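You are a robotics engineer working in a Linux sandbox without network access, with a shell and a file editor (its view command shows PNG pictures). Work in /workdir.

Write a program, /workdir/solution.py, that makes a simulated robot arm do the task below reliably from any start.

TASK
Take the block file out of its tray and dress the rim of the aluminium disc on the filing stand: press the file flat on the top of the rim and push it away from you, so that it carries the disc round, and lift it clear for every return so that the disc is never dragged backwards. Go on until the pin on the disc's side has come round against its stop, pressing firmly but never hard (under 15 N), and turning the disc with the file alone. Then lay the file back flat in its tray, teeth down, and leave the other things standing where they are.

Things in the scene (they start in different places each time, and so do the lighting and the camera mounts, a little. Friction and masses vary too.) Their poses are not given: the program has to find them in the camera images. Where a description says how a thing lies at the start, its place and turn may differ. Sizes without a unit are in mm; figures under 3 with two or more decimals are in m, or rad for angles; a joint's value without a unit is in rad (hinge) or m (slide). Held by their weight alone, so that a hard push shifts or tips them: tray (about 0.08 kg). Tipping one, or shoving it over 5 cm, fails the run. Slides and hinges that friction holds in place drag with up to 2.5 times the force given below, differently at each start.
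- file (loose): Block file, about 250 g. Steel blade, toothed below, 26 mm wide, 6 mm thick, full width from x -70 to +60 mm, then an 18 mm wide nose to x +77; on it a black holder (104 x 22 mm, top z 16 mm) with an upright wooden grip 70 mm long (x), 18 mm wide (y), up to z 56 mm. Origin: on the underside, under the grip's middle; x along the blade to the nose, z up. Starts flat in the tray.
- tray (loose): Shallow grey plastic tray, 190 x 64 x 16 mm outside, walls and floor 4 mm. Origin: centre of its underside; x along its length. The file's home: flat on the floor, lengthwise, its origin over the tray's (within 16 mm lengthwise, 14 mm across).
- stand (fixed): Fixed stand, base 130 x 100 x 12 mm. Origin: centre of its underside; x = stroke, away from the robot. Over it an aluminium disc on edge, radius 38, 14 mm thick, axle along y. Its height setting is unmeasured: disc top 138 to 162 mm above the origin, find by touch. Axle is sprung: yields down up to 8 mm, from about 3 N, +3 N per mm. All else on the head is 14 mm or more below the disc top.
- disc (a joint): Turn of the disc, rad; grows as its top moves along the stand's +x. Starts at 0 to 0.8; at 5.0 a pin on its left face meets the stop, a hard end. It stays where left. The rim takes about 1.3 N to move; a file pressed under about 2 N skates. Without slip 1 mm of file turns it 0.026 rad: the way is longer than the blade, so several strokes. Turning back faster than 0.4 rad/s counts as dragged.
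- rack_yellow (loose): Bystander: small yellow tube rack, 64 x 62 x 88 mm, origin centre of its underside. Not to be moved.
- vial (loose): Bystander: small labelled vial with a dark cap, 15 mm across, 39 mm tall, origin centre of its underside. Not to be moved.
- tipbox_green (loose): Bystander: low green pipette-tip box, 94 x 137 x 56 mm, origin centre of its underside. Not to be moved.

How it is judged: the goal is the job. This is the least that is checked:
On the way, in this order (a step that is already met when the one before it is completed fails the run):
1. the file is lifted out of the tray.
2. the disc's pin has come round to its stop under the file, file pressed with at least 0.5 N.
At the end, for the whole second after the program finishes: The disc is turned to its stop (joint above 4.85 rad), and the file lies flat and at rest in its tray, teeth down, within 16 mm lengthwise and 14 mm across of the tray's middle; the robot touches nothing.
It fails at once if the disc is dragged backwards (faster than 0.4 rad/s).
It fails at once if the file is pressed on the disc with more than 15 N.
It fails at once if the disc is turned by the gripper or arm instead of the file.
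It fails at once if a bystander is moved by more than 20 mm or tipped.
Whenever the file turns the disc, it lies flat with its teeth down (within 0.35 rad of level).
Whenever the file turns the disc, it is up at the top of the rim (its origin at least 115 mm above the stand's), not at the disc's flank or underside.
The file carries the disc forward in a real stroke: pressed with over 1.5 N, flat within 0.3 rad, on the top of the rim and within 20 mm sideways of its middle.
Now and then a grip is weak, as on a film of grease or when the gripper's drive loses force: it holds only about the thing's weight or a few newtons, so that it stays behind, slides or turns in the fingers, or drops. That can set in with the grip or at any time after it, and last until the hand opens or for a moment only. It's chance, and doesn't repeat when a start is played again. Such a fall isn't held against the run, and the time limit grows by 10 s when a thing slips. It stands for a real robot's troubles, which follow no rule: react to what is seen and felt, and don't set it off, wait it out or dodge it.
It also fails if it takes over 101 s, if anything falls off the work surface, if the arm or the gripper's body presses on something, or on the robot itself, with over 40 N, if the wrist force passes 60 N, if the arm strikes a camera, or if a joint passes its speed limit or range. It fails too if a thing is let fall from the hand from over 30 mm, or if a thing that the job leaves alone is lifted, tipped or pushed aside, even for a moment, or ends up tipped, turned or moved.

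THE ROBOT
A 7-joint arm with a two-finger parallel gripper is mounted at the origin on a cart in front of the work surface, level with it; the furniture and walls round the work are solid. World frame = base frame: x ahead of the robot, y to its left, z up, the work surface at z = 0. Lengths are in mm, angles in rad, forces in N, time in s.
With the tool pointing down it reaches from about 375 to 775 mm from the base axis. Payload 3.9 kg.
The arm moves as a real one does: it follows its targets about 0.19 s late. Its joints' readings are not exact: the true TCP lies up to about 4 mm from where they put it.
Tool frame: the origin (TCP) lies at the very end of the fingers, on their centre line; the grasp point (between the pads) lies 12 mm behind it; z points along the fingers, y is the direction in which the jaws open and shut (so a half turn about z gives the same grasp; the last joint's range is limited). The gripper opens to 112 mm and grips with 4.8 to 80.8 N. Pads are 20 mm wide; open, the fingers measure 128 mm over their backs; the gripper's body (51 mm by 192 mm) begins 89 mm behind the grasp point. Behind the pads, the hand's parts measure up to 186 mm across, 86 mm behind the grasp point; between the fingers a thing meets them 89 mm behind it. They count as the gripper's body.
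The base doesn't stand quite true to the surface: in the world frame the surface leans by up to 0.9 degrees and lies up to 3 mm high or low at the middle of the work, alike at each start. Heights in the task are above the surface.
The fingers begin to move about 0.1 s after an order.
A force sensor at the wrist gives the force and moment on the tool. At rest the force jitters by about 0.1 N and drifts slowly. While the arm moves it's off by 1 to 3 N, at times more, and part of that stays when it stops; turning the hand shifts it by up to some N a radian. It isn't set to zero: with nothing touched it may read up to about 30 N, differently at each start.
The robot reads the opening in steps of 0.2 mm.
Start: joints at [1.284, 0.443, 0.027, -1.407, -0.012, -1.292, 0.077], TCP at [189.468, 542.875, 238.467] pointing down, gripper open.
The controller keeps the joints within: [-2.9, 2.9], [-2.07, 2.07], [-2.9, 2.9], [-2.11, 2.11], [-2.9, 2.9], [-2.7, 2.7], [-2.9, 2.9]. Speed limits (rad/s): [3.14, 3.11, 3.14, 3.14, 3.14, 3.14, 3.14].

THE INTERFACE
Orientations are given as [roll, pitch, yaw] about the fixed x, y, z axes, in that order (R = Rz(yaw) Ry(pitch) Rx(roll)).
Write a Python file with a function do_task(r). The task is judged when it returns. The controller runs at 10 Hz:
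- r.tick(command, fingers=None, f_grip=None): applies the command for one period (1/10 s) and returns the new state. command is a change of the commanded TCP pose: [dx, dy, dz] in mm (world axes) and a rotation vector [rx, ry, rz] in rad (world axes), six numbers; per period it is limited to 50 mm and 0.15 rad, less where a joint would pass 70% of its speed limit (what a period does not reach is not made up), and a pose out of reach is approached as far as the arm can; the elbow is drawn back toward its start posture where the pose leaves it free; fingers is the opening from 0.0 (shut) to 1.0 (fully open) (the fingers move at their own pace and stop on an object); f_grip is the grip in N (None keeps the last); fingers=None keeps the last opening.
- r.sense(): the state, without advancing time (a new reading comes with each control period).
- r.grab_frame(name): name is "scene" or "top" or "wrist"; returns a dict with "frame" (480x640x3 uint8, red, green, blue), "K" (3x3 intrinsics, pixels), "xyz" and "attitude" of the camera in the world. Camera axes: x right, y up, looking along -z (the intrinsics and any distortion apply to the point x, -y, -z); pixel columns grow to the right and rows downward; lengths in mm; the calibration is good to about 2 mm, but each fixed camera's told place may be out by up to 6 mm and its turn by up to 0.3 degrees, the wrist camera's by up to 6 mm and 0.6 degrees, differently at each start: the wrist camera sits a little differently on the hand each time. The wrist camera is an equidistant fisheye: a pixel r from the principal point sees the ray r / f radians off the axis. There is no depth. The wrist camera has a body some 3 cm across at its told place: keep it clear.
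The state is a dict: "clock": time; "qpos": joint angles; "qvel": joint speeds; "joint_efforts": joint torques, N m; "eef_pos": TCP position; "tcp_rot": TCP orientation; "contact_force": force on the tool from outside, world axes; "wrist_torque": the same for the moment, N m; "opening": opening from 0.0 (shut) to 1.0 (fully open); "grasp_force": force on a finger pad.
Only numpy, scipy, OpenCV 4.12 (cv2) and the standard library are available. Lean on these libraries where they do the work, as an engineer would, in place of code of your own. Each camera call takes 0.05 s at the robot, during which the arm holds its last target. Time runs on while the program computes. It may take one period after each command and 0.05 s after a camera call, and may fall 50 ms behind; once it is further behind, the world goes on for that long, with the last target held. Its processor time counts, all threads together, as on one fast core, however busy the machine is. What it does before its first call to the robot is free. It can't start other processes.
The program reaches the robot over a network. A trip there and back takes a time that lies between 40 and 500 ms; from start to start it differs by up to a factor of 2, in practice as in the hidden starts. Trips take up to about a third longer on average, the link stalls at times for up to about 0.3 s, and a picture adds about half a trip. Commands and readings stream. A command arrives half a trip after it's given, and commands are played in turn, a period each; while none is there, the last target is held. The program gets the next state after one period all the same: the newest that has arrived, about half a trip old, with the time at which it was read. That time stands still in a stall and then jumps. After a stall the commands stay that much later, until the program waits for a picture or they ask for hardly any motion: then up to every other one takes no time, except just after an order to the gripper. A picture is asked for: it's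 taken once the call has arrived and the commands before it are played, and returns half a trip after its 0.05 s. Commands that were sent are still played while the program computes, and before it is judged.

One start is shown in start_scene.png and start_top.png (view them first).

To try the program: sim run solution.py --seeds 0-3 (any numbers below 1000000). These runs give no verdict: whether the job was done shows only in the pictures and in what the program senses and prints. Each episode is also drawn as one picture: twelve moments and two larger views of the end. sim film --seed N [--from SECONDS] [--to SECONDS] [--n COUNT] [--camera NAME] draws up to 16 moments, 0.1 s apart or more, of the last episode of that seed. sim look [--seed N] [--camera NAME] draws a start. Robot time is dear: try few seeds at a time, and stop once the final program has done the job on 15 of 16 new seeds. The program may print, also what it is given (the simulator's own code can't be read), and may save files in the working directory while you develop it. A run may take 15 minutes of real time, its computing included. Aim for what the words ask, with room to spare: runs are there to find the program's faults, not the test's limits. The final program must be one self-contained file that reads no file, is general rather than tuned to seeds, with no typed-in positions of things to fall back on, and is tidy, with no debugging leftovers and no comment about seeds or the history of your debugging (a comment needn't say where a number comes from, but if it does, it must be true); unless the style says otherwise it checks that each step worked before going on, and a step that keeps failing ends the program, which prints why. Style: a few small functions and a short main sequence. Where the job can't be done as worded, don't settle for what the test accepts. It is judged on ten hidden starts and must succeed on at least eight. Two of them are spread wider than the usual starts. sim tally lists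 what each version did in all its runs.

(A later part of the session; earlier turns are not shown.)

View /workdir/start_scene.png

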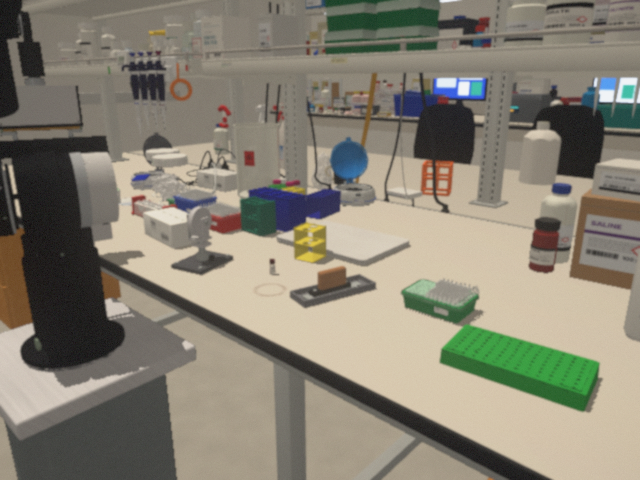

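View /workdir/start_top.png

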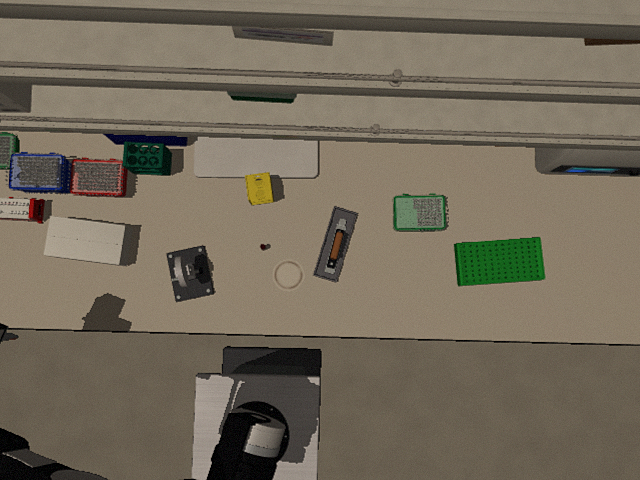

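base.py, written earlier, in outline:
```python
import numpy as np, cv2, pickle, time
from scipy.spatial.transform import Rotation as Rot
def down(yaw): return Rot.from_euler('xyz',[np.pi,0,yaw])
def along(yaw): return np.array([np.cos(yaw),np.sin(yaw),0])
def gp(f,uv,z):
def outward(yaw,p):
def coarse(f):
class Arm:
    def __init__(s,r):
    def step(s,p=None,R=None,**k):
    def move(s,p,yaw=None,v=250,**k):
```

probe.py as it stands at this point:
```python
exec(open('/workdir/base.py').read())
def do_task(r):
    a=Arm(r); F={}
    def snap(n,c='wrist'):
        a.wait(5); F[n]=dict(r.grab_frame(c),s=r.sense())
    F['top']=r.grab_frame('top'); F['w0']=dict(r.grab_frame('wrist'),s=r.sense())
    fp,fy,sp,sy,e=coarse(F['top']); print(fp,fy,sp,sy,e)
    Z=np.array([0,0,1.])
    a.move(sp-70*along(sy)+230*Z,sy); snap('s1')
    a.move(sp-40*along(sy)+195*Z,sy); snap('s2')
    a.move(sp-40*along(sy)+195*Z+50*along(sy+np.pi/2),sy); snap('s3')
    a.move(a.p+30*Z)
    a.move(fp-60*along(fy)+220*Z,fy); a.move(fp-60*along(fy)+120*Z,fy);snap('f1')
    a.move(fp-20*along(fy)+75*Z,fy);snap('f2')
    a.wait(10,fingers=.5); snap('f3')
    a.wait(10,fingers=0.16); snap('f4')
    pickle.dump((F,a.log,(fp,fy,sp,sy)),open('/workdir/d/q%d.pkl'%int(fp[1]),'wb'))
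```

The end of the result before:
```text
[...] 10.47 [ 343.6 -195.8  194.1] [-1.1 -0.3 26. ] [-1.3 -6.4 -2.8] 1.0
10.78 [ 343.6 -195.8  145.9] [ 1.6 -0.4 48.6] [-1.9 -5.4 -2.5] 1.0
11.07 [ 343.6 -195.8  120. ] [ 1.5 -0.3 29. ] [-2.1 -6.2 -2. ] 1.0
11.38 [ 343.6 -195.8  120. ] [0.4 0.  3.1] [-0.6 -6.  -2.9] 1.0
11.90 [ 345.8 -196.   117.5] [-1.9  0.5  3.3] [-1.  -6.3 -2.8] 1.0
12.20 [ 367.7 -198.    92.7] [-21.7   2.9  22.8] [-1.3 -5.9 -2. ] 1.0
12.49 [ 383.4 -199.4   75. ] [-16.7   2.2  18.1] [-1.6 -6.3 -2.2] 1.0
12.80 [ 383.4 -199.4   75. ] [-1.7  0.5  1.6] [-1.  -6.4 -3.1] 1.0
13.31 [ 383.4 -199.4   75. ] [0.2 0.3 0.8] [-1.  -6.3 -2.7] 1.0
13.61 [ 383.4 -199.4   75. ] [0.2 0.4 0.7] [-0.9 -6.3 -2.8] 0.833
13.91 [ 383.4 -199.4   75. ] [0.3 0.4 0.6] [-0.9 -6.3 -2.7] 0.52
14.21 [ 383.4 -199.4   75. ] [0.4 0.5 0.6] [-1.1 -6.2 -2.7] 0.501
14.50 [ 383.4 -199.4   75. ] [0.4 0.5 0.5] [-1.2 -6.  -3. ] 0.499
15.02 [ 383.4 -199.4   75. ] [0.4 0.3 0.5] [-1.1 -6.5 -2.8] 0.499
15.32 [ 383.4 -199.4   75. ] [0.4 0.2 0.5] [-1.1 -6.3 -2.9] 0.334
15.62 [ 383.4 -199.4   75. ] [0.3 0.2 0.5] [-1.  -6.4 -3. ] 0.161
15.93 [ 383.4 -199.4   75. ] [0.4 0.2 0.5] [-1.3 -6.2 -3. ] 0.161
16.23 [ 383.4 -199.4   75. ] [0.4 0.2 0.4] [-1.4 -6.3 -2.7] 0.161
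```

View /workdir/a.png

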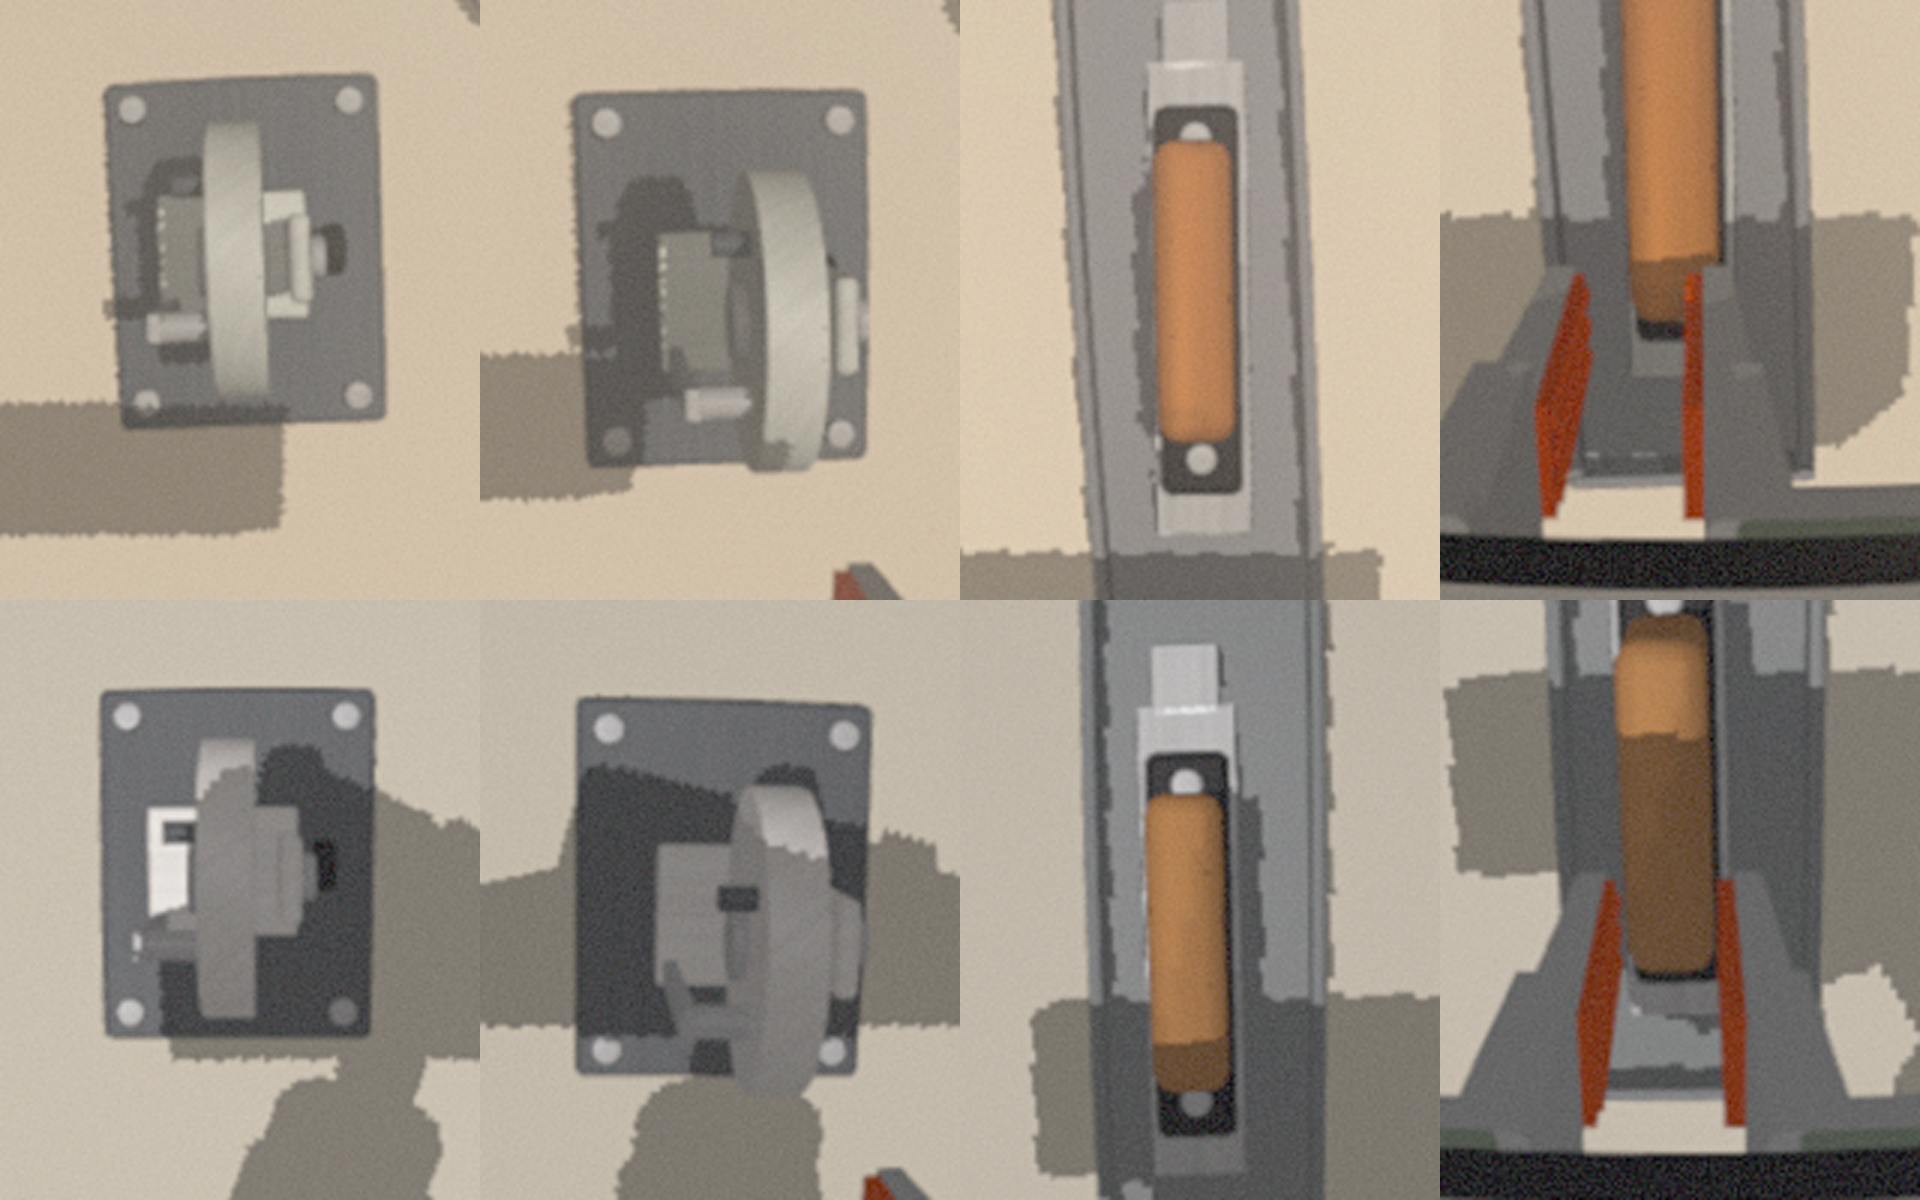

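```bash
cd /workdir; cat > v5.py <<'E'
from base import *
import glob
def project(f,P):
    c=Rot.from_euler('xyz',f['attitude']).inv().apply(P-f['xyz'])*[1,-1,-1];K=f['K']
    r=np.hypot(c[:,0],c[:,1])+1e-9
    return c[:,:2]*(np.arctan2(r,c[:,2])/r*K[0,0])[:,None]+K[:2,2]
def rays(f,uv):
    K=f['K'];x=(np.array(uv,float)-K[:2,2])/K[0,0];r=np.linalg.norm(x,axis=1,keepdims=True)
    return Rot.from_euler('xyz',f['attitude']).apply(np.c_[x*np.sin(r)/r,np.cos(r)]*[1,-1,-1])
O=[]
for fn in sorted(glob.glob('d/q*.pkl')):
    F,L,(fp,fy,sp,sy)=pickle.load(open(fn,'rb'))
    for k in ('w0','s1','f1'):
        f=F[k];s=f['s'];R=Rot.from_euler('xyz',s['tcp_rot'])
        im=f['frame'].astype(float)+5
        m=(im[...,0]>2*im[...,1])&(im[...,0]>40)
        tips=[]
        for y in (-56,56):
            P=s['eef_pos']+R.apply([[10,y,0],[-10,y,0],[10,y,-40]]);uv=project(f,P)
            u,v=uv[0].astype(int); w=np.zeros_like(m); w[v-25:v+90,u-45:u+45]=1
            n,l,st,c=cv2.connectedComponentsWithStats((m&w).astype(np.uint8)); i=1+st[1:,4].argmax()
            pts=np.argwhere(l==i)[:,::-1]
            d=R.inv().apply(rays(f,pts)); c=R.inv().apply(f['xyz']-s['eef_pos'])
            q=c+d*(-c[2]/d[:,2:])
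            print(k,y,uv.round(1).tolist(),st[i],q[:,0].max().round(1),np.abs(q[:,1]).min().round(1))
    f=F['f1'];O.append(cv2.resize(f['frame'][260:380,150:470,::-1],None,fx=5,fy=5,interpolation=0))
    im=f['frame']; print(im[180,308],im[225,308],im[320,190],im[320,420],im[100,450],im[240,380])
cv2.imwrite('a.png',np.vstack(O))
O=[]
for fn in sorted(glob.glob('d/q*.pkl')):
    F,L,(fp,fy,sp,sy)=pickle.load(open(fn,'rb'));row=[]
    for k,c,yaw,z in (('s1',sp,sy,13),('f1',fp,fy,16),('f2',fp,fy,20),('f1',fp,fy,56)):
        g=np.arange(110,-110,-.5);X,Y=np.meshgrid(g,g,indexing='ij')
        P=c+Rot.from_euler('z',yaw).apply(np.c_[X.ravel(),Y.ravel(),np.full(X.size,z)])
        row.append(cv2.remap(F[k]['frame'],project(F[k],P).reshape(*X.shape,2).astype(np.float32),None,1)[...,::-1])
    O.append(np.hstack(row))
cv2.imwrite('b.png',np.vstack(O))
E
python3 v5.py
```

View /workdir/a.png

View /workdir/b.png

```text
w0 -56 [[204.1, 270.9], [207.6, 303.0], [180.6, 299.2]] [ 159  281   40   76 1515] 3.7 61.9
w0 56 [[402.9, 271.2], [400.3, 303.7], [421.4, 300.2]] [400 310  28  49 629] -14.3 56.5
s1 -56 [[204.7, 269.9], [208.1, 302.1], [181.1, 298.0]] [ 159  281   40   76 1519] 3.1 62.4
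s1 56 [[403.3, 270.2], [400.7, 302.8], [421.8, 299.1]] [407 322  21  37 311] -23.1 61.6
f1 -56 [[204.2, 270.9], [207.7, 303.0], [180.7, 299.2]] [ 159  281   40   76 1559] 3.7 62.0
f1 56 [[402.8, 271.2], [400.2, 303.7], [421.2, 300.2]] [400 317  28  43 516] -18.6 56.6
[176 106  62] [163 154 147] [96 27  4] [123  63  49] [209 188 161] [206 185 156]
w0 -56 [[204.2, 270.9], [207.7, 303.0], [180.7, 299.2]] [ 169  284   38   76 1444] 2.0 56.6
w0 56 [[403.0, 271.2], [400.4, 303.7], [421.5, 300.3]] [ 406  282   35   78 1421] 3.4 59.5
s1 -56 [[203.6, 272.4], [207.1, 304.4], [180.1, 301.0]] [ 169  283   39   78 1476] 3.5 56.2
s1 56 [[402.4, 272.6], [399.8, 305.1], [420.8, 302.0]] [ 406  282   35   78 1409] 4.2 59.9
f1 -56 [[204.5, 271.1], [207.9, 303.2], [181.1, 299.4]] [ 169  283   38   77 1435] 2.7 56.8
f1 56 [[403.0, 271.4], [400.4, 303.9], [421.4, 300.5]] [ 406  282   35   79 1444] 3.5 59.5
[140  89  48] [75 44 23] [96 39 17] [90 25  9] [169 150  10] [97 96 83]
```

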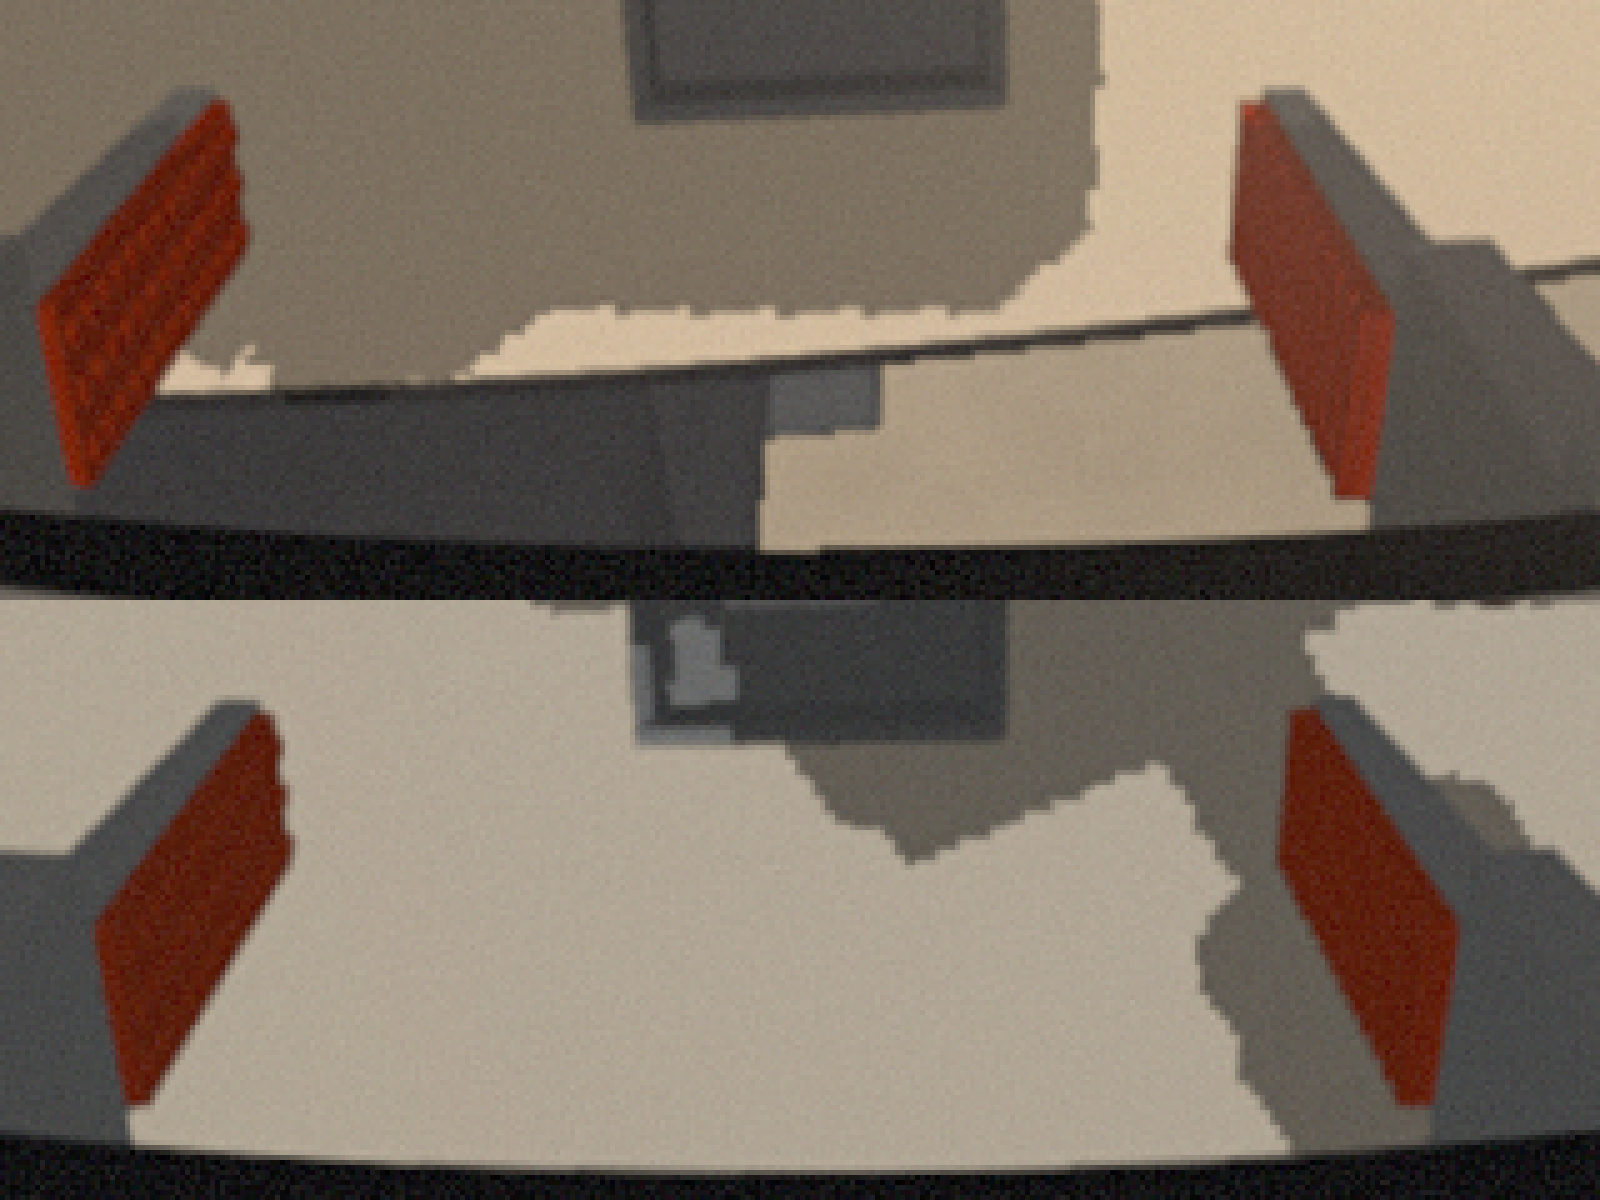

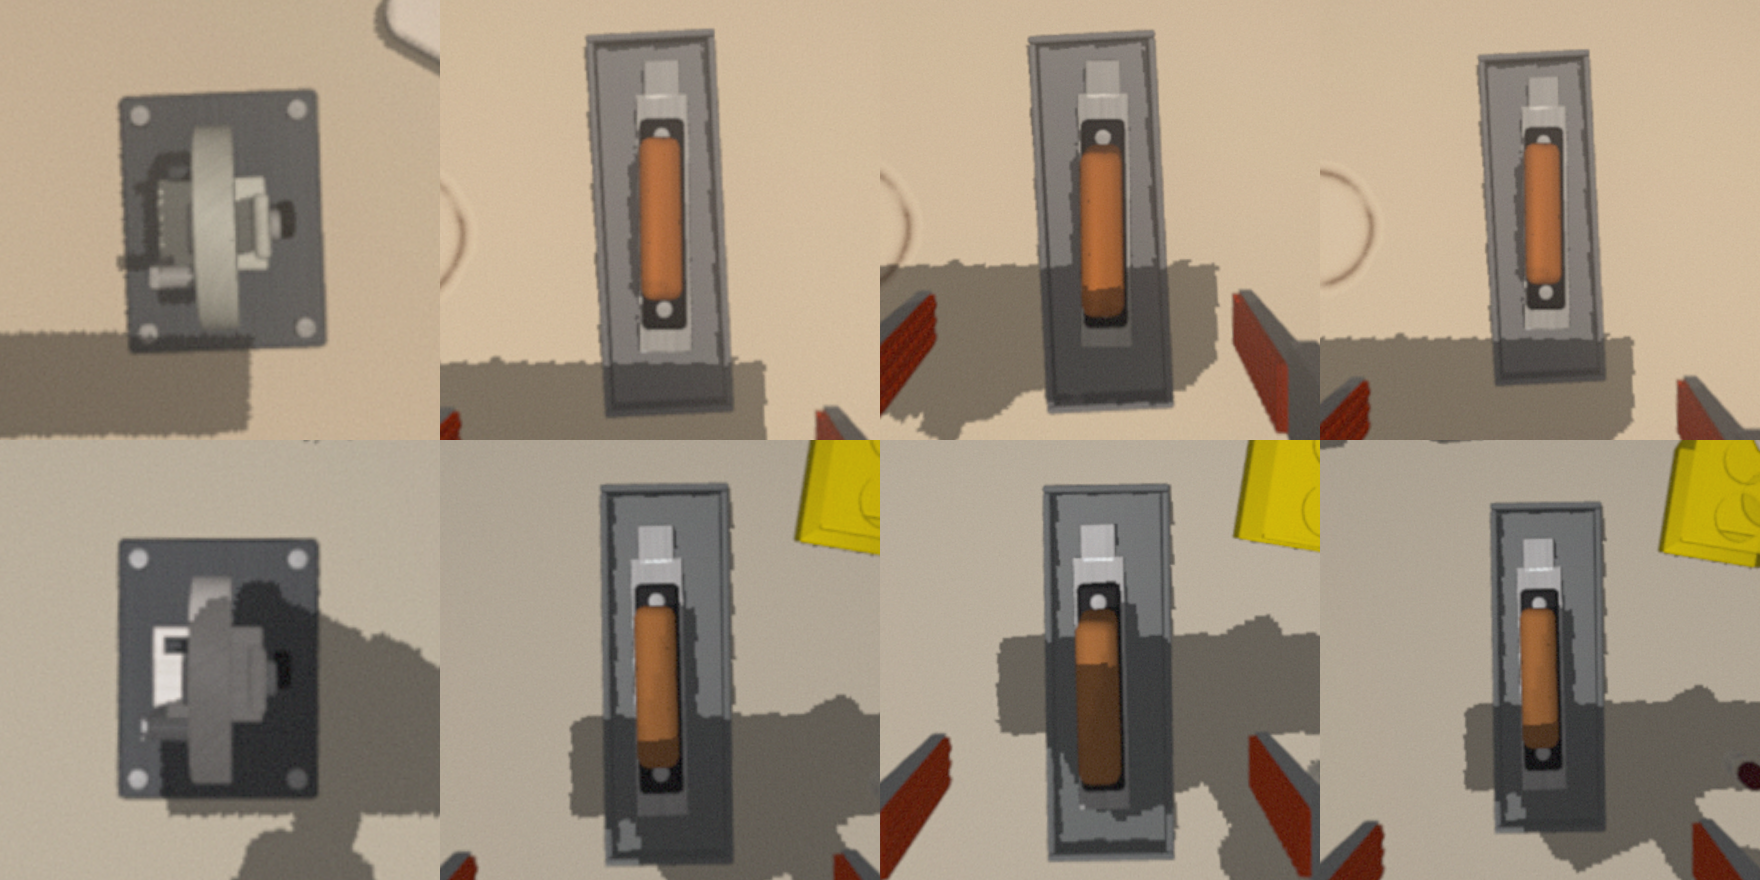

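```bash
cd /workdir; cat > v6.py <<'E'
exec(open('v5.py').read().split('O=[]')[0])
A=[]
for fn in sorted(glob.glob('d/p*.pkl')):
    p=pickle.load(open(fn,'rb'));f=p['wrist'];s=p['s'];R=Rot.from_euler('xyz',s['tcp_rot'])
    im=cv2.GaussianBlur(f['frame'].astype(np.float32),(0,0),.7)+5
    m=(im[...,0]>1.55*im[...,1])&(im[...,0]>30); row=[]
    for y in (-56,56):
        uv=project(f,s['eef_pos']+R.apply([[0,y,-20]]))
        u,v=uv[0].astype(int); w=np.zeros_like(m); w[v-60:v+80,u-50:u+50]=1
        n,l,st,c=cv2.connectedComponentsWithStats((m&w).astype(np.uint8)); i=1+st[1:,4].argmax()
        pts=np.argwhere(l==i)[:,::-1]
        d=R.inv().apply(rays(f,pts)); c=R.inv().apply(f['xyz']-s['eef_pos'])
        q=c+d*(-c[2]/d[:,2:])
        row+=[np.percentile(q[:,0],99.5),np.percentile(abs(q[:,1]),.5),np.percentile(q[:,0],.5),np.percentile(abs(q[:,1]),99.5),st[i,4]]
    A.append(row)
np.set_printoptions(precision=1,suppress=True,linewidth=150);A=np.array(A);print(A,A.mean(0),A.std(0))
E
python3 v6.py
```

```text
[[   2.6   56.   -48.7   83.4 1497.     2.2   58.8  -50.3   81.2 1472. ]
 [   1.3   56.8  -50.4   84.  1516.     2.8   59.5  -49.8   83.3 1505. ]
 [   5.1   58.8  -45.9   86.9 1583.     5.3   58.6  -45.9   81.4 1491. ]
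 [   3.    62.2  -48.6   91.8 1605.     2.9   54.   -47.9   74.8 1343. ]
 [  11.7   55.5  -34.3   81.8 1497.    11.3   58.9  -34.9   81.  1432. ]
 [   3.8   57.7  -48.9   86.2 1627.     4.    60.8  -48.4   85.2 1569. ]
 [   8.1   56.   -38.1   82.4 1444.     8.9   56.9  -37.4   77.9 1300. ]
 [   4.4   60.   -46.    88.5 1577.     5.3   57.   -45.5   78.5 1401. ]] [   5.    57.9  -45.1   85.6 1543.2    5.3   58.1  -45.    80.4 1439.1] [ 3.2  2.2  5.4  3.2 59.6  3.   2.   5.4  3.1 83. ]
```

```bash
cd /workdir; cat > vis.py <<'E'
import cv2
import numpy as np
from scipy.optimize import differential_evolution
from scipy.spatial.transform import Rotation as Rot

UP = np.array([0.0, 0.0, 1.0])


class Failure(Exception):
    """A step that could not be done; the message says why."""


def along(yaw):
    return np.array([np.cos(yaw), np.sin(yaw), 0.0])


def outward(yaw, place):
    """Of the two directions of an axis, the one that points away from the robot."""
    bearing = np.arctan2(place[1], place[0])
    return bearing + (yaw - bearing + np.pi / 2) % np.pi - np.pi / 2


# ---------------------------------------------------------------- vision

class View:
    """A picture and the pose of the camera that took it."""

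    def __init__(self, shot, fisheye):
        self.rgb = cv2.GaussianBlur(shot["frame"].astype(np.float32), (0, 0), 0.7) + 6
        self.f, self.centre = shot["K"][0][0], np.array(shot["K"])[:2, 2]
        self.pos = np.array(shot["xyz"], float)
        self.rot = Rot.from_euler("xyz", shot["attitude"]).as_matrix() * [1, -1, -1]
        self.fisheye = fisheye

    def sample(self, image, points):
        """Values of an image where a 2-D array of points is seen."""
        c = (points - self.pos) @ self.rot
        off = np.hypot(c[..., :1], c[..., 1:2]) + 1e-9
        scale = np.arctan2(off, c[..., 2:]) / off if self.fisheye else 1 / c[..., 2:]
        uv = (c[..., :2] * scale * self.f + self.centre).astype(np.float32)
        return cv2.remap(image, uv, None, cv2.INTER_LINEAR, borderMode=cv2.BORDER_REPLICATE)


def outline(x0, x1, width, z, sides=None):
    """Pairs of points just inside and just outside the edges of a level rectangle."""
    pairs = [[(x - d, y, z), (x + d, y, z)] for x, d in ((x0, -1), (x1, 1)) if x is not None
             for y in np.linspace(-0.35, 0.35, 3 + int(width / 4)) * width]
    for a, b in sides or [(x0 + 4, x1 - 4)]:
        pairs += [[(x, s * (width / 2 - 1), z), (x, s * (width / 2 + 1), z)]
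                  for s in (-1, 1) for x in np.arange(a, b, 3.0)]
    return pairs


def screw(x, y, z, radius):
    """Pairs of points just inside and just outside a round screw head."""
    return [[np.add((x, y, z), along(t) * (radius + d)) for d in (-1.2, 1.2)]
            for t in np.arange(0, 2 * np.pi, 0.35)]


STAND = np.array(outline(-65, 65, 100, 12) + 2 * [p for x in (-55, 55) for y in (-40, 40) for p in screw(x, y, 13, 4.7)])
TRAY = np.array(outline(-95, 95, 64, 16) + outline(-91, 91, 56, 16))
FILE = np.array(outline(None, 77, 18, 6, [(62, 76)]) + outline(-70, None, 26, 6, [(-68, -52), (46, 60)])
                + outline(-52, 52, 22, 15.5, [(-49, -38), (38, 50)]) + outline(-34.5, 34.5, 18, 53)
                + screw(44, 0, 17, 3.7) + screw(-44, 0, 17, 3.7))


def fit(view, model, guess, spans):
    """Pose (x, y, z, roll, pitch, yaw) near a guess at which a model's edges match the picture."""
    image, free = np.log(view.rgb), np.flatnonzero(spans)

    def cost(offsets):
        poses = np.tile(np.array(guess, float), (offsets.shape[1], 1))
        poses[:, free] += offsets.T
        turns = Rot.from_euler("xyz", poses[:, 3:]).as_matrix()
        seen = view.sample(image, model.reshape(-1, 3) @ turns.transpose(0, 2, 1) + poses[:, None, :3])
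        contrast = np.linalg.norm(seen[:, ::2] - seen[:, 1::2], axis=2)
        return -(contrast / (contrast + 0.4)).mean(axis=1)

    best = differential_evolution(cost, [(-spans[i], spans[i]) for i in free], popsize=30, maxiter=60, tol=0.003,
                                  seed=0, polish=False, vectorized=True, updating="deferred")
    pose = np.array(guess, float)
    pose[free] += best.x
    return pose, -best.fun
E
cat > v7.py <<'E'
from vis import *
import glob,pickle,time
np.set_printoptions(precision=3,suppress=True,linewidth=150)
def draw(v,model,pose,im):
    P=Rot.from_euler('xyz',pose[3:]).apply(model.mean(1))+pose[:3]
    g=np.dstack(np.meshgrid(np.arange(640),np.arange(480))).astype(np.float32)
    for u in v.sample(g,P[None])[0]: cv2.circle(im,tuple(((u+.5)*3).astype(int)),1,(0,255,0),-1)
if __name__=='__main__':
  O=[]
  for fn in sorted(glob.glob('d/q*.pkl')):
    F,L,(fp,fy,sp,sy)=pickle.load(open(fn,'rb'));row=[]
    for k,M,c,yaw in (('s1',[STAND],sp,sy),('s3',[STAND],sp,sy),('f1',[TRAY,FILE],fp,fy),('f2',[TRAY,FILE],fp,fy)):
        v=View(F[k],True); im=cv2.resize(F[k]['frame'][...,::-1],None,fx=3,fy=3)
        for m in M:
            t=time.time();p,s=fit(v,m,[*c,0,0,yaw],[20,20,12,0,0,.15]);print(k,p,s,time.time()-t);draw(v,m,p,im)
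        row.append(im[120:1080,700:1200] if k!='s3' else im[120:1080,850:1350])
    O.append(np.hstack(row))
  cv2.imwrite('a.png',np.vstack(O))
E
python3 v7.py
```

View /workdir/a.png

```text
s1 [530.066 206.226  -3.326   0.      0.      0.59 ] 0.5941600203514099 0.1759493350982666
s3 [530.74  205.729  -2.209   0.      0.      0.59 ] 0.5607266426086426 0.17331147193908691
f1 [ 401.456 -198.628   -8.417    0.       0.      -0.037] 0.49294137954711914 0.24342679977416992
f1 [ 403.313 -202.083   -4.704    0.       0.      -0.075] 0.5031564235687256 0.10935139656066895
f2 [ 402.793 -201.416    4.814    0.       0.      -0.037] 0.5392163395881653 0.3014357089996338
f2 [ 401.614 -203.419    4.726    0.       0.      -0.073] 0.5080599188804626 0.14707684516906738
s1 [ 416.208 -240.441   -0.182    0.       0.      -0.203] 0.6588295698165894 0.15509963035583496
s3 [ 416.246 -242.151    0.198    0.       0.      -0.201] 0.629725456237793 0.1626276969909668
f1 [516.418 122.806   4.33    0.      0.     -0.074] 0.487417995929718 0.21277594566345215
f1 [510.705 127.585  -6.831   0.      0.     -0.057] 0.575685977935791 0.12051701545715332
f2 [517.184 121.932   3.812   0.      0.     -0.073] 0.5249432325363159 0.3709588050842285
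f2 [509.762 126.73    1.72    0.      0.     -0.055] 0.5383067727088928 0.17646503448486328
```

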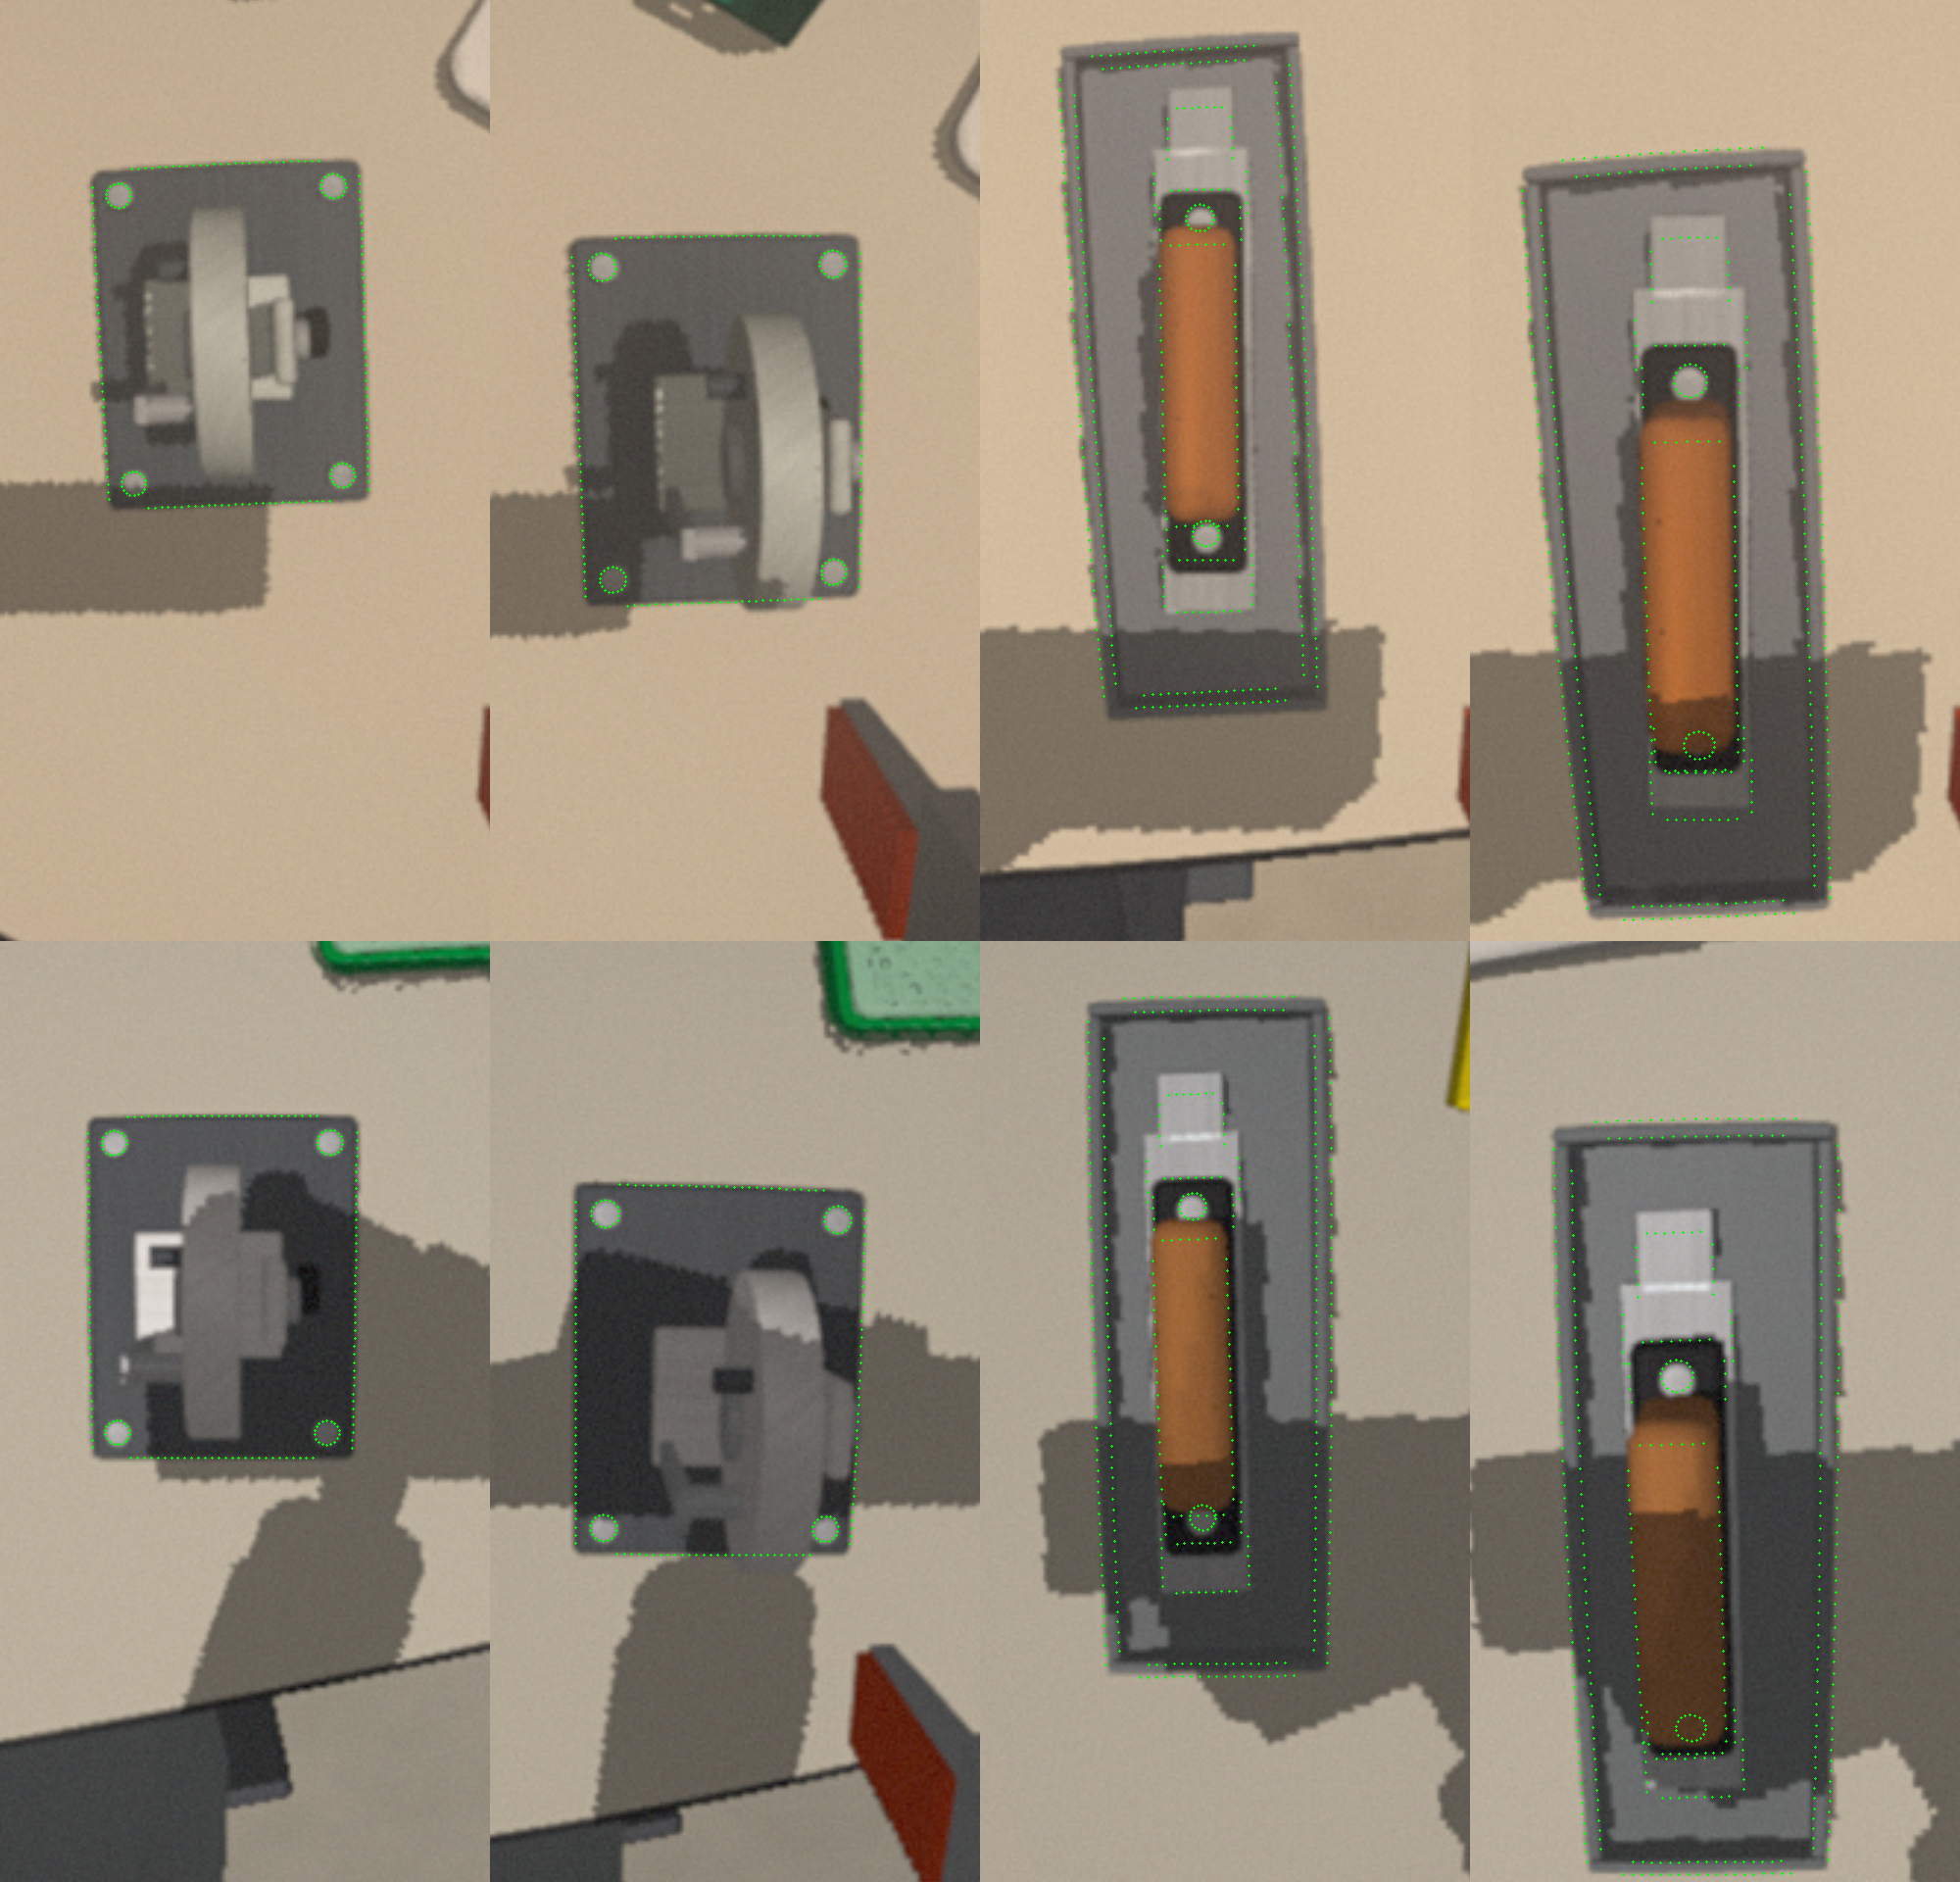

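```bash
cd /workdir; python3 - <<'E'
s=open('vis.py').read()
s=s.replace(" + outline(-91, 91, 56, 16))",")").replace("outline(-52, 52, 22, 15.5, [(-49, -38), (38, 50)])","outline(-57, 47, 22, 15.5, [(-54, -38), (37, 45)])").replace("screw(44,","screw(39,").replace("screw(-44,","screw(-49,").replace("[(-68, -52), (46, 60)]","[(-68, -56), (46, 60)]")
open('vis.py','w').write(s)
E
python3 v7.py
cat > probe.py <<'E'
exec(open('/workdir/base.py').read())
exec(open('/workdir/vis.py').read())
def do_task(r):
    a=Arm(r); F={}
    try: go(r,a,F)
    finally: pickle.dump((F,a.log),open('/workdir/d/r%d.pkl'%int(F['top']['xyz'][2]*10),'wb'))
def go(r,a,F):
    def snap(n,c='wrist'):
        a.wait(4); F[n]=dict(r.grab_frame(c),s=r.sense()); return View(F[n],True)
    F['top']=r.grab_frame('top')
    fp,fy,sp,sy,e=coarse(F['top']); print(F['top']['xyz'])
    a.move(sp-70*along(sy)+230*UP,sy); S,sc=fit(snap('s'),STAND,[*sp,0,0,sy],[20,20,12,0,0,.15]);print(S,sc)
    a.move(fp-70*along(fy)+220*UP,fy); a.move(fp-70*along(fy)+110*UP,fy,fingers=.45)
    P,sc=fit(snap('f'),FILE,[*fp+4*UP,0,0,fy],[20,20,12,0,0,.15]);print(P,sc)
    a.move(P[:3]+70*UP,P[5]); a.move(P[:3]+23*UP,v=80); a.wait(3); a.tag='close'; a.wait(10,fingers=0,f_grip=70); snap('g')
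    a.tag='lift';a.move(a.p+30*UP,v=60); snap('g1'); a.move(np.r_[a.p[:2],215]); d=along(S[5])
    a.move(S[:3]-42*d+215*UP,S[5]); a.move(S[:3]-42*d+(23+167)*UP); snap('g2')
    f0=np.mean([a.step()['contact_force'] for _ in range(4)],0); a.tag='touch'
    for i in range(100):
        if a.step(a.p-.4*UP)['contact_force'][2]-f0[2]>2: break
    a.tag='hold';a.wait(8)
    def press():
        for i in range(3):
            n=np.mean([a.step()['contact_force'] for _ in range(2)],0)[2]-f0[2]
            a.step(a.p+UP*np.clip((n-8)/3.5,-1,1)); a.wait(4)
    a.tag='press';press(); snap('p0'); z=a.p[2]
    for k in range(4):
        a.tag='stroke%d'%k
        for i in range(42):
            n=a.s['contact_force'][2]-f0[2]
            a.step(a.p+2*d+UP*np.clip((n-8)*.03,-.2,.2))
        a.tag='end';a.wait(5); snap('e%d'%k)
        a.tag='up';a.move(a.p+10*UP+2*d,v=20); a.tag='back'; a.move(S[:3]-42*d+(z+8)*UP,v=100); a.move(a.p-4*UP); snap('b%d'%k)
        f0=np.mean([a.step()['contact_force'] for _ in range(3)],0); a.tag='touch'
        if k<3: a.move(a.p-4*UP,v=8); a.wait(5)
    a.move(np.r_[a.p[:2],225]); a.move(S[:3]-60*d+60*along(S[5]+np.pi/2)+225*UP);snap('z')
E
sim run probe.py --seeds 0-2
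```

```text
s1 [530.066 206.226  -3.326   0.      0.      0.59 ] 0.5941600203514099 0.18468546867370605
s3 [530.74  205.729  -2.209   0.      0.      0.59 ] 0.5607266426086426 0.23952198028564453
f1 [ 397.349 -198.196  -10.091    0.       0.      -0.037] 0.5390052795410156 0.23186087608337402
f1 [ 407.139 -203.395    5.135    0.       0.      -0.075] 0.5729620456695557 0.1838216781616211
f2 [ 397.384 -202.332  -11.141    0.       0.      -0.039] 0.5594948530197144 0.2155470848083496
f2 [ 406.462 -203.595    5.616    0.       0.      -0.077] 0.5627047419548035 0.19092011451721191
s1 [ 416.208 -240.441   -0.182    0.       0.      -0.203] 0.6588295698165894 0.21794462203979492
s3 [ 416.246 -242.151    0.198    0.       0.      -0.201] 0.629725456237793 0.24488592147827148
f1 [516.528 122.63    2.351   0.      0.     -0.076] 0.5800624489784241 0.22912073135375977
f1 [514.946 127.282   2.976   0.      0.     -0.057] 0.6606290936470032 0.17737436294555664
f2 [512.39  120.72  -10.342   0.      0.     -0.074] 0.5737627744674683 0.18925976753234863
f2 [514.816 126.505   4.695   0.      0.     -0.059] 0.6147986650466919 0.17109060287475586
seed 0: ran (68.92 s, 0.51 s of it while the program computed)
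  peaks (forces smoothed over 0.04 s; joint_speed as a share of its limit): {'wrist_N': 18.21, 'joint_speed': 0.21}
  printed:
    [ 340.87867337 -103.37938495 1644.8148339 ]
    [ 4.16263169e+02 -2.40547016e+02  7.42148773e-01  0.00000000e+00
      0.00000000e+00 -2.02516694e-01] 0.6597380042076111
    [ 5.15654746e+02  1.27397662e+02  2.16345616e+00  0.00000000e+00
      0.00000000e+00 -5.72971959e-02] 0.6525893211364746
seed 1: ran (66.87 s, 0.49 s of it while the program computed)
  peaks (forces smoothed over 0.04 s; joint_speed as a share of its limit): {'wrist_N': 49.89, 'joint_speed': 0.16}
  printed:
    [ 340.65977274 -114.1058916  1640.41744169]
    [530.05538945 206.27257129  -3.63199682   0.           0.
       0.58916165] 0.5997921824455261
    [ 4.07131170e+02 -2.03156669e+02  6.26826445e+00  0.00000000e+00
      0.00000000e+00 -7.44129221e-02] 0.5543328523635864
seed 2: ran (64.18 s, 0.47 s of it while the program computed)
  peaks (forces smoothed over 0.04 s; joint_speed as a share of its limit): {'wrist_N': 32.7, 'joint_speed': 0.16}
  printed:
    [ 326.90001568 -121.39680475 1669.33125134]
    [ 5.05128932e+02  1.72467728e+02 -5.09876211e+00  0.00000000e+00
      0.00000000e+00  3.08046537e-01] 0.6552923321723938
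    [ 4.91704124e+02 -1.12524996e+02  3.16588345e+00  0.00000000e+00
      0.00000000e+00 -5.69315291e-02] 0.6534752249717712
seed 0 drawn, picture: /workdir/pics/film_13_0.png
seed 1 drawn, picture: /workdir/pics/film_13_1.png
seed 2 drawn, picture: /workdir/pics/film_13_2.png
3 run
```

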